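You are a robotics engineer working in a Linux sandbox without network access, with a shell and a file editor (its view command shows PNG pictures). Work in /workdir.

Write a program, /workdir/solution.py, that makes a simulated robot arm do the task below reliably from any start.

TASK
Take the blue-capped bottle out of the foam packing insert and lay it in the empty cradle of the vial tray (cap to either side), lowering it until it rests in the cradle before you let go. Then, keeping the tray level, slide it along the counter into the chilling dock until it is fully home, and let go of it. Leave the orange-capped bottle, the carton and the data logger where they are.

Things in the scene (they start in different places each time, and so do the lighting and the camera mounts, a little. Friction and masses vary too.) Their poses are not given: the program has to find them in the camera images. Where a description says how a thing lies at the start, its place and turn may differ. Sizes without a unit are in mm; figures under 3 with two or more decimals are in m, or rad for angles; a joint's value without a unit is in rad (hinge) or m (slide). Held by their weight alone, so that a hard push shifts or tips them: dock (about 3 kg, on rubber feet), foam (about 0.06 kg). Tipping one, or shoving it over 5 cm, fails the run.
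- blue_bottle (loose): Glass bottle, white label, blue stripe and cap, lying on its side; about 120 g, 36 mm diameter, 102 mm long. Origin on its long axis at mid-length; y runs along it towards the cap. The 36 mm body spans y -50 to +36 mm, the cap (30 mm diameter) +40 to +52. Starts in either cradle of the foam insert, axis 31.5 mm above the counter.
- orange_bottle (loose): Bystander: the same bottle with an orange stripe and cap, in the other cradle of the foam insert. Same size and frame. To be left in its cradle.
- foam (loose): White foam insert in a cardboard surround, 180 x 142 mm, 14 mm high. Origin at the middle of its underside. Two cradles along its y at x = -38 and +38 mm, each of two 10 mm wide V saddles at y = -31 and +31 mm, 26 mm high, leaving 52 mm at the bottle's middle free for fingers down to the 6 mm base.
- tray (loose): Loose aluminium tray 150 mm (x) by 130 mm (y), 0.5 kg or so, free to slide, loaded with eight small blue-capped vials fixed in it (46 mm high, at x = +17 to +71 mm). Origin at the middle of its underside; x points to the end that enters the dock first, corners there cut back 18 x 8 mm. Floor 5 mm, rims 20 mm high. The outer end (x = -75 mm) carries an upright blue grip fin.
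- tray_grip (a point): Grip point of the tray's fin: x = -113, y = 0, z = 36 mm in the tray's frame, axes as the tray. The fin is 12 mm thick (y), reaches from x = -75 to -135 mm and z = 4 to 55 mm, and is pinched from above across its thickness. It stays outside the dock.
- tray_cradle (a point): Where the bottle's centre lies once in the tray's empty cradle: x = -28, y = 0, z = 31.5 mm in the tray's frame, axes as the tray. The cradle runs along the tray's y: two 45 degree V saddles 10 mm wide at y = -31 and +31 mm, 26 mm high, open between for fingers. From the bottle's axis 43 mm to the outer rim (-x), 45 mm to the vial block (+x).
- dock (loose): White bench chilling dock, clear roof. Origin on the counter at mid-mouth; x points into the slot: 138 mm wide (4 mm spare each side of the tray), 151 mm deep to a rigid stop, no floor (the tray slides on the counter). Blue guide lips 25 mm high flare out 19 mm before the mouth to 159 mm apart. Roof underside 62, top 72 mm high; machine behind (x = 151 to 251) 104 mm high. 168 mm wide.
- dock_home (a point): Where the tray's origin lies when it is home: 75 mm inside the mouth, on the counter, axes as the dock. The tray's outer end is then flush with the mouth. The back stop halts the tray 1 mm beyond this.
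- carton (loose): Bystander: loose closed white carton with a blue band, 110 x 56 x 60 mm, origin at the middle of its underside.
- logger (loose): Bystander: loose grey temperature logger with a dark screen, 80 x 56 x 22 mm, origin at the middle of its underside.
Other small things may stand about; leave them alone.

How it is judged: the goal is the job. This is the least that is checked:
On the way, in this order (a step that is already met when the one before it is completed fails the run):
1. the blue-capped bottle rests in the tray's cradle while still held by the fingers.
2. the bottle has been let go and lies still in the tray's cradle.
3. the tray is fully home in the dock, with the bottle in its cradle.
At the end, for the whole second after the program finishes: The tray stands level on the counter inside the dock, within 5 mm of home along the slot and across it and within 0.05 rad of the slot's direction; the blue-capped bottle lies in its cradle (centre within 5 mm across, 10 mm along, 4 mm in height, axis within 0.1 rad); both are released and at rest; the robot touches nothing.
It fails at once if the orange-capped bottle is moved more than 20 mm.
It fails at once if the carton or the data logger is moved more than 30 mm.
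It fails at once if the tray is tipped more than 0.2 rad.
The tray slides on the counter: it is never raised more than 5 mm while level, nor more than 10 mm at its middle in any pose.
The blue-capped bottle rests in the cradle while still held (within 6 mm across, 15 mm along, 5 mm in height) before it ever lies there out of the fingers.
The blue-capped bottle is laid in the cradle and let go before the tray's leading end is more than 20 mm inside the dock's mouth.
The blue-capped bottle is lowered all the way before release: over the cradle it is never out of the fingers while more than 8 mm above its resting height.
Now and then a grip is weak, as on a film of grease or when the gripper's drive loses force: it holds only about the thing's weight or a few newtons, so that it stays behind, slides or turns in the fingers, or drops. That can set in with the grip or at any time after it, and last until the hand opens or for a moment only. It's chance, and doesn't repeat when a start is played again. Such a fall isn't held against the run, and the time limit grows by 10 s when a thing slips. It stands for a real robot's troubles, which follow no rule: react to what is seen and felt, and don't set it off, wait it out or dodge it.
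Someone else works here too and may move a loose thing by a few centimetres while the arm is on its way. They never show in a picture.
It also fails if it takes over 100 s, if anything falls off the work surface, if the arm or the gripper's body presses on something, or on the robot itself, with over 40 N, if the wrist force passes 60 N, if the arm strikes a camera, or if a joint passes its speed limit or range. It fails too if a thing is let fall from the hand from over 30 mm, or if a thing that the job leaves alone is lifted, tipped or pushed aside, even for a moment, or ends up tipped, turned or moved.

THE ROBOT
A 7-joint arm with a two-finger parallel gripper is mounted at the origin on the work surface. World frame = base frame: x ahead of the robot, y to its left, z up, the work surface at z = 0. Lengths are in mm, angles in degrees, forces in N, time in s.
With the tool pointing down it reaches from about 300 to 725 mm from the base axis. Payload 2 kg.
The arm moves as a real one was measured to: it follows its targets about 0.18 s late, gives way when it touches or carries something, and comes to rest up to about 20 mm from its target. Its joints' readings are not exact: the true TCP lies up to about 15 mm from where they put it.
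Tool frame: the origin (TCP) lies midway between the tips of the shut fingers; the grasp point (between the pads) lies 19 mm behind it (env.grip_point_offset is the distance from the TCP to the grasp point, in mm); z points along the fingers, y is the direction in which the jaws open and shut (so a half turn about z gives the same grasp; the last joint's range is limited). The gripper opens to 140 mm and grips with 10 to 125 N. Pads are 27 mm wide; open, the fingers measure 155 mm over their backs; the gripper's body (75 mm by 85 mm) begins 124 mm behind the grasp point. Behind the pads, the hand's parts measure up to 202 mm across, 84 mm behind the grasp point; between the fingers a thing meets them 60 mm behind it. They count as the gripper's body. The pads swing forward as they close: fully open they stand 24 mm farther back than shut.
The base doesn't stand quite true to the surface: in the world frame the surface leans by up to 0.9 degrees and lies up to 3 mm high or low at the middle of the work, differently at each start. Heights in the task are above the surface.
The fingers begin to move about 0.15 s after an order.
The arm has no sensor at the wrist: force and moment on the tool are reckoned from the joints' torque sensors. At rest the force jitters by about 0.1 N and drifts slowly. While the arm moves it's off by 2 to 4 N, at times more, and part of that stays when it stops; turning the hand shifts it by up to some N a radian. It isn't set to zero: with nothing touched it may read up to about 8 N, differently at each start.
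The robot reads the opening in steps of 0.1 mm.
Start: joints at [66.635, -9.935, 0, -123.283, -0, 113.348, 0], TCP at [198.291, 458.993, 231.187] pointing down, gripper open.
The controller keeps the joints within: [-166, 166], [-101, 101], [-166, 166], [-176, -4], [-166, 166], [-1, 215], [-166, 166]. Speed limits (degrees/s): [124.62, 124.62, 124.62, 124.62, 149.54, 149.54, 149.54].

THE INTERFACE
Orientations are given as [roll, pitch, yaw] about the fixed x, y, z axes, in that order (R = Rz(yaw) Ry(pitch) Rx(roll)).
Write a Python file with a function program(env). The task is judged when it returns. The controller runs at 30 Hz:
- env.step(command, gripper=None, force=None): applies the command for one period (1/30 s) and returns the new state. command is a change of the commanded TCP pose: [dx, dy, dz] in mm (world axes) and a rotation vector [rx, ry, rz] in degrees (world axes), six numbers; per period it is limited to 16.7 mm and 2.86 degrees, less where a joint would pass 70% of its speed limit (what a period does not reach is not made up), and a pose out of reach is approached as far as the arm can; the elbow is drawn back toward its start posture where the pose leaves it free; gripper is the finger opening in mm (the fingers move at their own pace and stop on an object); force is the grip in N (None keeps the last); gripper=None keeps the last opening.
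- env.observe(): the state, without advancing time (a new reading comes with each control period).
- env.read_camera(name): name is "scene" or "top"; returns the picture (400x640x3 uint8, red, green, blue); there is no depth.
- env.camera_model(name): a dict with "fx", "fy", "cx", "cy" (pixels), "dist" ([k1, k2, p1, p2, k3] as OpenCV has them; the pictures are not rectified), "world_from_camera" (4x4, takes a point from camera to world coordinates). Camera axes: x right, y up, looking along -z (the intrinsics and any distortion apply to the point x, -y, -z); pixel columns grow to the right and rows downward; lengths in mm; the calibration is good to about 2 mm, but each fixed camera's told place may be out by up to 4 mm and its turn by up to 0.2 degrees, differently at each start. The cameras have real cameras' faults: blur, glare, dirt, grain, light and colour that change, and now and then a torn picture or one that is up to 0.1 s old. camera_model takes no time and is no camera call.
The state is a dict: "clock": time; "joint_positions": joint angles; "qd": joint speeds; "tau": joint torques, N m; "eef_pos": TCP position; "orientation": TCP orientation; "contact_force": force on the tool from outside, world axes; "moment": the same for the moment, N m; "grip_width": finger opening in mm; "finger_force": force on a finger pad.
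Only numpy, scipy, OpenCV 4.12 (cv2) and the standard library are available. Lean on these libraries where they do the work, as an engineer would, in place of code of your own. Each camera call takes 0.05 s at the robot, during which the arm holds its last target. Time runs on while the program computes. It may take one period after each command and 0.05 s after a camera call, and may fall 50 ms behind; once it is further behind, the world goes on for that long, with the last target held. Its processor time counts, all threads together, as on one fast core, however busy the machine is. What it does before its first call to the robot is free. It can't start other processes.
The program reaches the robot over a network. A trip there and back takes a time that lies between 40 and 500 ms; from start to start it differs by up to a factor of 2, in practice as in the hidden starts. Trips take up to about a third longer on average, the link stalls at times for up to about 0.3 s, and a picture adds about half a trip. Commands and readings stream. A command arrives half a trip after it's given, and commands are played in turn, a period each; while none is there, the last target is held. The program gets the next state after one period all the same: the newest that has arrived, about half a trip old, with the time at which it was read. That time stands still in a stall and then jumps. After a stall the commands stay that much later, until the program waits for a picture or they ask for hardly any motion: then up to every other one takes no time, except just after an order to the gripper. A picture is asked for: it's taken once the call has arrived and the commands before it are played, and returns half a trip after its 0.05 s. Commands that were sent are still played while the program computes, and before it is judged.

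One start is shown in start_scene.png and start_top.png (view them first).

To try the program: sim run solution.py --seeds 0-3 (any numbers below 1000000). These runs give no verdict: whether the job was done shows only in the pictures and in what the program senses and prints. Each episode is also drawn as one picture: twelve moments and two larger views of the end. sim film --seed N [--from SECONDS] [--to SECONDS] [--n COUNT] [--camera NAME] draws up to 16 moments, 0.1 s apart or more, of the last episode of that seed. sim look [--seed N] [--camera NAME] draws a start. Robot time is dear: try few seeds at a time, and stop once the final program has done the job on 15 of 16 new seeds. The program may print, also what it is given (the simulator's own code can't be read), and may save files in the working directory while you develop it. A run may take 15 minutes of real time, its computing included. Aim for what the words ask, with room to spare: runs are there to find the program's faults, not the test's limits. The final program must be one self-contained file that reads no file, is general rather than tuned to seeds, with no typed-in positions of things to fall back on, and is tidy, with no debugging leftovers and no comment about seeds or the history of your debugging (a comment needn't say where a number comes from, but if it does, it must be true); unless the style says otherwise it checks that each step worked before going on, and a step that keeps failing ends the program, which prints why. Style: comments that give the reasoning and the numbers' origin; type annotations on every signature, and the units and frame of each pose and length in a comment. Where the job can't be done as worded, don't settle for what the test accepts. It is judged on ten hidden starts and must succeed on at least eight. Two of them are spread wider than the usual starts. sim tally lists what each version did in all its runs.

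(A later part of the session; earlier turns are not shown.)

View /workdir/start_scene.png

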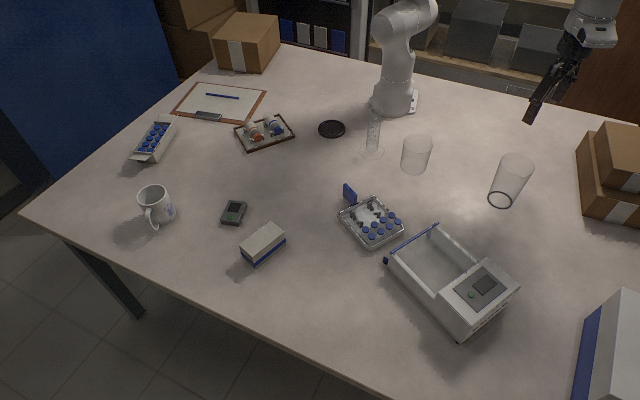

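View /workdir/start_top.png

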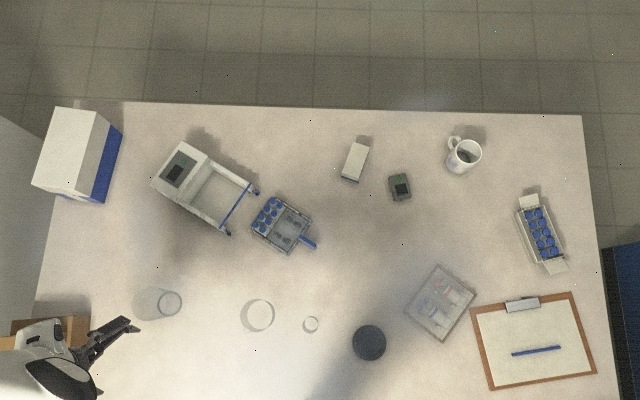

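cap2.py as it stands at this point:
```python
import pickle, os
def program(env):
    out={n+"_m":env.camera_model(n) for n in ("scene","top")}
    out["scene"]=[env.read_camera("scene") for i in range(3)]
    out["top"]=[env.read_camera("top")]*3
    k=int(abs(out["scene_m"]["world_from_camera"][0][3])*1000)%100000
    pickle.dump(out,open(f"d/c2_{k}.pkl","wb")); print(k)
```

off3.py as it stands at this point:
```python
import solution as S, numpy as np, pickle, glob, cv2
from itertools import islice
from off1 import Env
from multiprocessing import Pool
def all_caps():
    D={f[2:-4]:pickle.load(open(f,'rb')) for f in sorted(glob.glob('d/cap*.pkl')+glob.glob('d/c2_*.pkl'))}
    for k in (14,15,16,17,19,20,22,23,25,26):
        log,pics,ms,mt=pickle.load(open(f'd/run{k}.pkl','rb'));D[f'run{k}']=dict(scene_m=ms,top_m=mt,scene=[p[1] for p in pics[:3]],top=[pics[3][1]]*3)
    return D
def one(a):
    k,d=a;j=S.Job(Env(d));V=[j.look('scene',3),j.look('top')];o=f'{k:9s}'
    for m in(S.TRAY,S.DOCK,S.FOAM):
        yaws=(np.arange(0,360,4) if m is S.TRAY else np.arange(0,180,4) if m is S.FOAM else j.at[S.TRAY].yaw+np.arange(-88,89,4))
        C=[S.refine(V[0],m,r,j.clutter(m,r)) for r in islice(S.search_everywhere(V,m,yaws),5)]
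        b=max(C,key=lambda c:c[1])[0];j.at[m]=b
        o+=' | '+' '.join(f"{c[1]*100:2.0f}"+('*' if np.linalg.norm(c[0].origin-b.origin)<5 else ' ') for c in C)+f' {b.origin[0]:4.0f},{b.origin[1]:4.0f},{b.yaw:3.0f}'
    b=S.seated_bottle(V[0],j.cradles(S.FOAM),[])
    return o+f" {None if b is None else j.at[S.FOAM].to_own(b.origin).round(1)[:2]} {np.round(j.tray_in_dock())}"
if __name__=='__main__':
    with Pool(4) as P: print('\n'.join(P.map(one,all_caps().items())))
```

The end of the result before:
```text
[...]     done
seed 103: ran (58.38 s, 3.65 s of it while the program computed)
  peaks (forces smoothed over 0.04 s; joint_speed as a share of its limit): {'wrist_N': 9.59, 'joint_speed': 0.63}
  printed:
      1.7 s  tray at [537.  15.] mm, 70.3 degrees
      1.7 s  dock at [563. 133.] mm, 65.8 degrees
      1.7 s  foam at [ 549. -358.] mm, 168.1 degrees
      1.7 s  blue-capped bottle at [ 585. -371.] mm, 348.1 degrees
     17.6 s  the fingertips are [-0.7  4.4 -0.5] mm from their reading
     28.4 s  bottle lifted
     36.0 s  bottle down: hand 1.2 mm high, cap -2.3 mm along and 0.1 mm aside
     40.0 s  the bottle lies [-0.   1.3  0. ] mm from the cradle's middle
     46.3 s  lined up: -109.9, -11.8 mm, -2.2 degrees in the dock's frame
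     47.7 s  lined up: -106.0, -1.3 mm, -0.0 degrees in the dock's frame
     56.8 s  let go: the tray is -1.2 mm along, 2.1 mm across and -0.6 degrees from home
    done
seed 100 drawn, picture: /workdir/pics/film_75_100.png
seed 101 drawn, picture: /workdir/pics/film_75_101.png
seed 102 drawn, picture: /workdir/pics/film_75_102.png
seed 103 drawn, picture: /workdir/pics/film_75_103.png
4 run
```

```bash
cd /workdir && cat > ends.py <<'E'
import sys,glob,cv2,numpy as np
I=[]
for s in sys.argv[1:]:
    f=sorted(glob.glob(f'pics/film_*_{s}.png'),key=lambda f:int(f.split('_')[1]))[-1]
    im=cv2.imread(f)[675+120:,600+60:]; im=np.clip(im*(150/np.median(im)),0,255).astype(np.uint8)
    im=cv2.resize(im,None,fx=1.6,fy=1.6,interpolation=cv2.INTER_CUBIC);cv2.putText(im,s,(5,25),0,.9,(0,0,255),2);I.append(im)
I+=[I[0]*0]*(len(I)%2);cv2.imwrite('z.png',np.vstack([np.hstack(I[i:i+2]) for i in range(0,len(I),2)]))
E
python3 ends.py 100 101 102 103; sim tally | tail -2
```

View /workdir/z.png

```text
version 21, cap2.py: 30 runs, on seeds 30-59; peak wrist force 0 N, highest fall 0 mm, largest shift of a thing to be left alone 0 mm
version 22, solution.py as it stands: 4 runs, on seeds 100-103; peak wrist force 12 N, highest fall 0 mm, largest shift of a thing to be left alone 3 mm
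```

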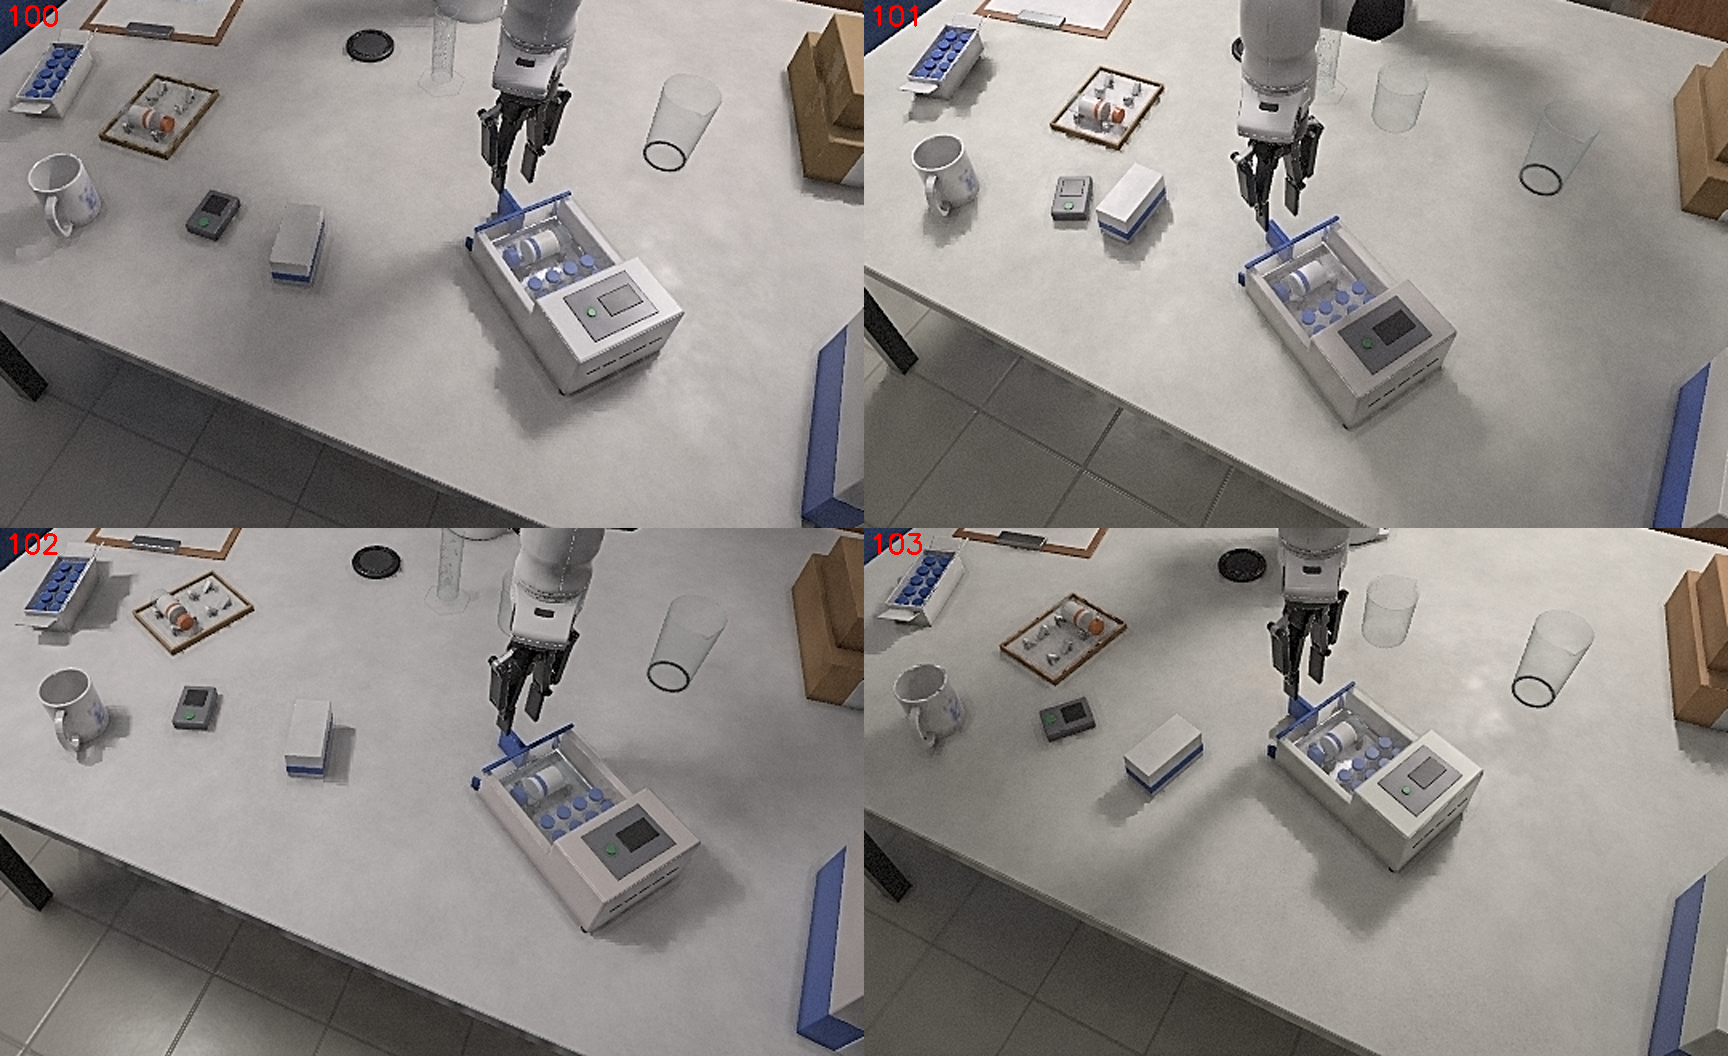

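```bash
cd /workdir && sim run solution.py --seeds 104-109 | grep -v "drawn\|printed\| at \["; python3 ends.py 104 105 106 107 108 109; sim tally | tail -1
```

View /workdir/z.png

```text
seed 104: ran (52.49 s, 2.77 s of it while the program computed)
  peaks (forces smoothed over 0.04 s; joint_speed as a share of its limit): {'wrist_N': 9.31, 'joint_speed': 0.65}
     15.6 s  the fingertips are [-0.6  8.4 -1.6] mm from their reading
     26.0 s  bottle lifted
     33.2 s  bottle down: hand 1.0 mm high, cap 0.4 mm along and 1.1 mm aside
     37.1 s  the bottle lies [ 0.  -0.3  0. ] mm from the cradle's middle
     43.0 s  lined up: -109.6, -1.5 mm, -1.3 degrees in the dock's frame
     50.9 s  let go: the tray is -0.7 mm along, -0.9 mm across and -0.8 degrees from home
    done
seed 105: ran (57.66 s, 2.92 s of it while the program computed)
  peaks (forces smoothed over 0.04 s; joint_speed as a share of its limit): {'wrist_N': 11.49, 'joint_speed': 0.65}
     17.4 s  the fingertips are [-11.8   0.5  -5.9] mm from their reading
     28.0 s  bottle lifted
     35.8 s  bottle down: hand 1.2 mm high, cap 1.3 mm along and 1.7 mm aside
     39.9 s  the bottle lies [ 0.  -0.7  0. ] mm from the cradle's middle
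     45.8 s  lined up: -106.6, -8.6 mm, -1.5 degrees in the dock's frame
     47.2 s  lined up: -102.6, -0.2 mm, -0.1 degrees in the dock's frame
     56.0 s  let go: the tray is 0.2 mm along, -0.6 mm across and -0.9 degrees from home
    done
seed 106: ran (53.08 s, 2.23 s of it while the program computed)
  peaks (forces smoothed over 0.04 s; joint_speed as a share of its limit): {'wrist_N': 10.78, 'joint_speed': 0.64}
     17.4 s  the fingertips are [-3.5  3.6  0.5] mm from their reading
     25.0 s  bottle lifted
     32.6 s  bottle down: hand 0.3 mm high, cap 0.5 mm along and 1.4 mm aside
     36.3 s  the bottle lies [-0.  -0.4  0. ] mm from the cradle's middle
     42.0 s  lined up: -115.6, -7.7 mm, -1.1 degrees in the dock's frame
     43.9 s  lined up: -107.5, -0.9 mm, -0.6 degrees in the dock's frame
     51.5 s  let go: the tray is 0.1 mm along, 0.5 mm across and -0.4 degrees from home
    done
seed 107: ran (53.75 s, 2.59 s of it while the program computed)
  peaks (forces smoothed over 0.04 s; joint_speed as a share of its limit): {'wrist_N': 8.74, 'joint_speed': 0.65}
     17.2 s  the fingertips are [ 0.2  4.  -3. ] mm from their reading
     25.8 s  bottle lifted
     32.9 s  bottle down: hand 0.1 mm high, cap 1.3 mm along and 0.8 mm aside
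     36.9 s  the bottle lies [-0.  -1.6  0. ] mm from the cradle's middle
     42.7 s  lined up: -116.2, -12.0 mm, -1.8 degrees in the dock's frame
     43.7 s  lined up: -108.3, -1.5 mm, -0.6 degrees in the dock's frame
     52.2 s  let go: the tray is -1.2 mm along, 0.9 mm across and -0.7 degrees from home
    done
seed 108: ran (55.03 s, 2.48 s of it while the program computed)
  peaks (forces smoothed over 0.04 s; joint_speed as a share of its limit): {'wrist_N': 11.11, 'joint_speed': 0.65}
     16.8 s  the fingertips are [-9.6  7.1 -2.8] mm from their reading
     25.7 s  bottle lifted
     33.0 s  bottle down: hand 1.4 mm high, cap 5.6 mm along and 0.1 mm aside
     37.0 s  the bottle lies [-0.  -4.3  0. ] mm from the cradle's middle
     43.4 s  lined up: -116.8, -10.1 mm, -2.1 degrees in the dock's frame
     44.7 s  lined up: -107.5, 1.5 mm, -0.6 degrees in the dock's frame
     53.4 s  let go: the tray is 0.3 mm along, 1.1 mm across and -0.5 degrees from home
    done
seed 109: ran (11.83 s, 4.94 s of it while the program computed)
  peaks (forces smoothed over 0.04 s; joint_speed as a share of its limit): {'wrist_N': 0.31, 'joint_speed': 0.0}
    stopped: the tray, the dock, the foam and the bottle cannot all be seen
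6 run
version 22, solution.py as it stands: 10 runs, on seeds 100-109; peak wrist force 12 N, highest fall 0 mm, largest shift of a thing to be left alone 4 mm
```

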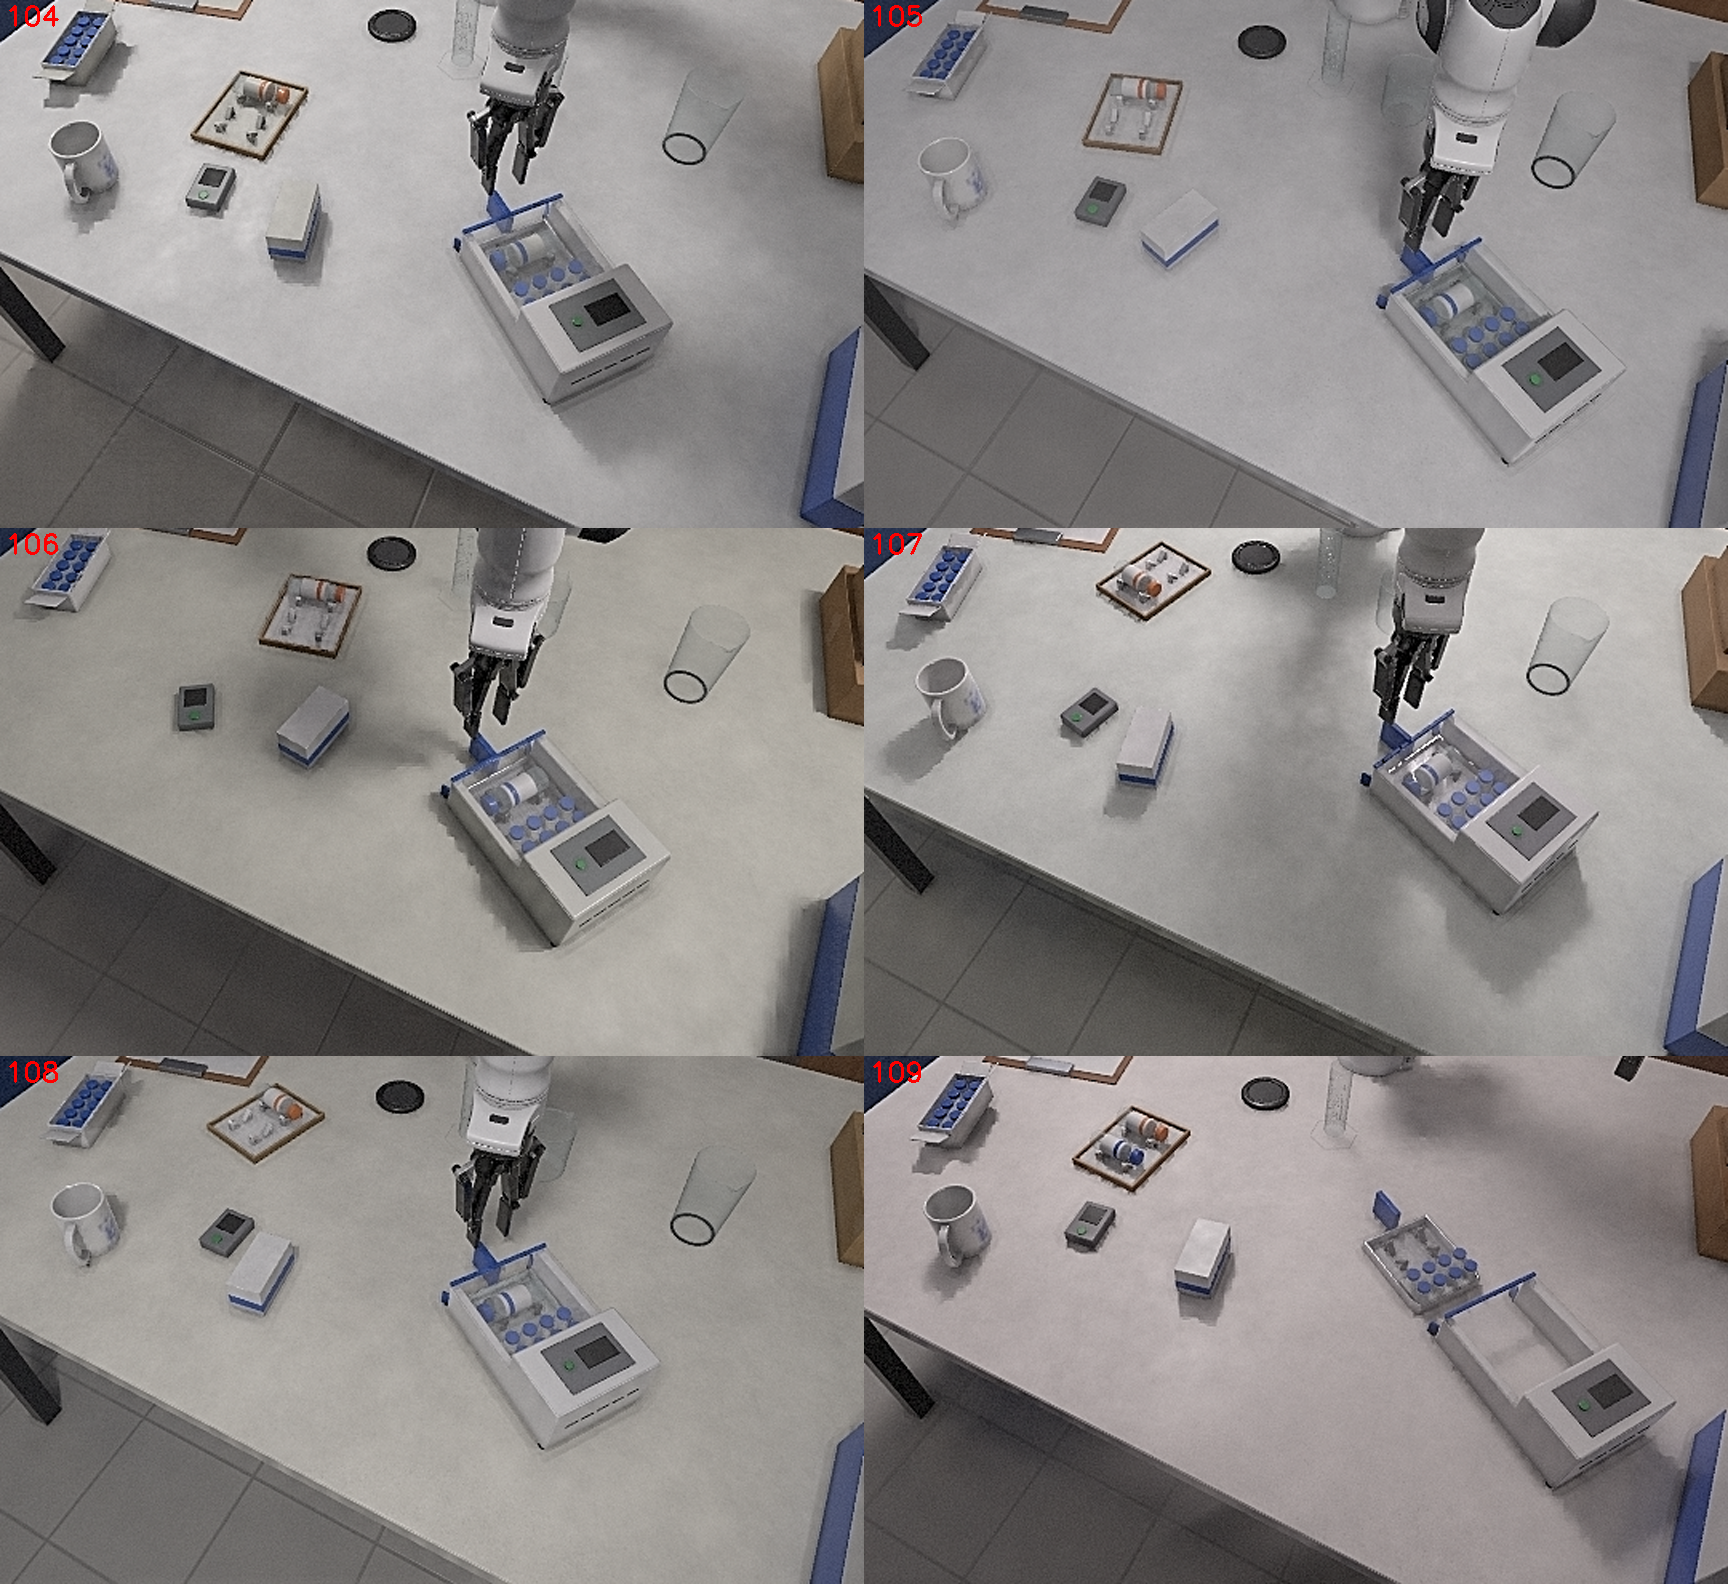

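```bash
cd /workdir && export OMP_NUM_THREADS=1; sim run cap2.py --seeds 109 | tail -4; f=$(ls -t d/c2_* | head -1); cat > off6.py <<'E'
from off3 import *
import sys
d=pickle.load(open(sys.argv[1],'rb'));print(one(('x',d)))
j=S.Job(Env(d));V=[j.look('scene',3),j.look('top')]
g=lambda v,c:cv2.cvtColor(np.clip(v.maps[c]*700,0,255).astype(np.uint8),cv2.COLOR_GRAY2BGR)
cv2.imwrite('z.png',np.vstack([np.hstack([d['scene'][0][:,:,::-1],d['top'][0][:,:,::-1]])]+[np.hstack([g(V[0],c),g(V[1],c)]) for c in('blue','brown')]))
E
echo $f; python3 off6.py $f
```

View /workdir/z.png

```text
  peaks (forces smoothed over 0.04 s; joint_speed as a share of its limit): {'wrist_N': 0.04, 'joint_speed': 0.0}
  printed:
    25238
1 run
d/c2_25238.pkl
x         | 86* 52  32  30   504, 274, 53 | 93* 70  55  40   563, 386, 53 | 96* 34  81  28   473,-305,174 None [-124.  -19.   -1.]
```

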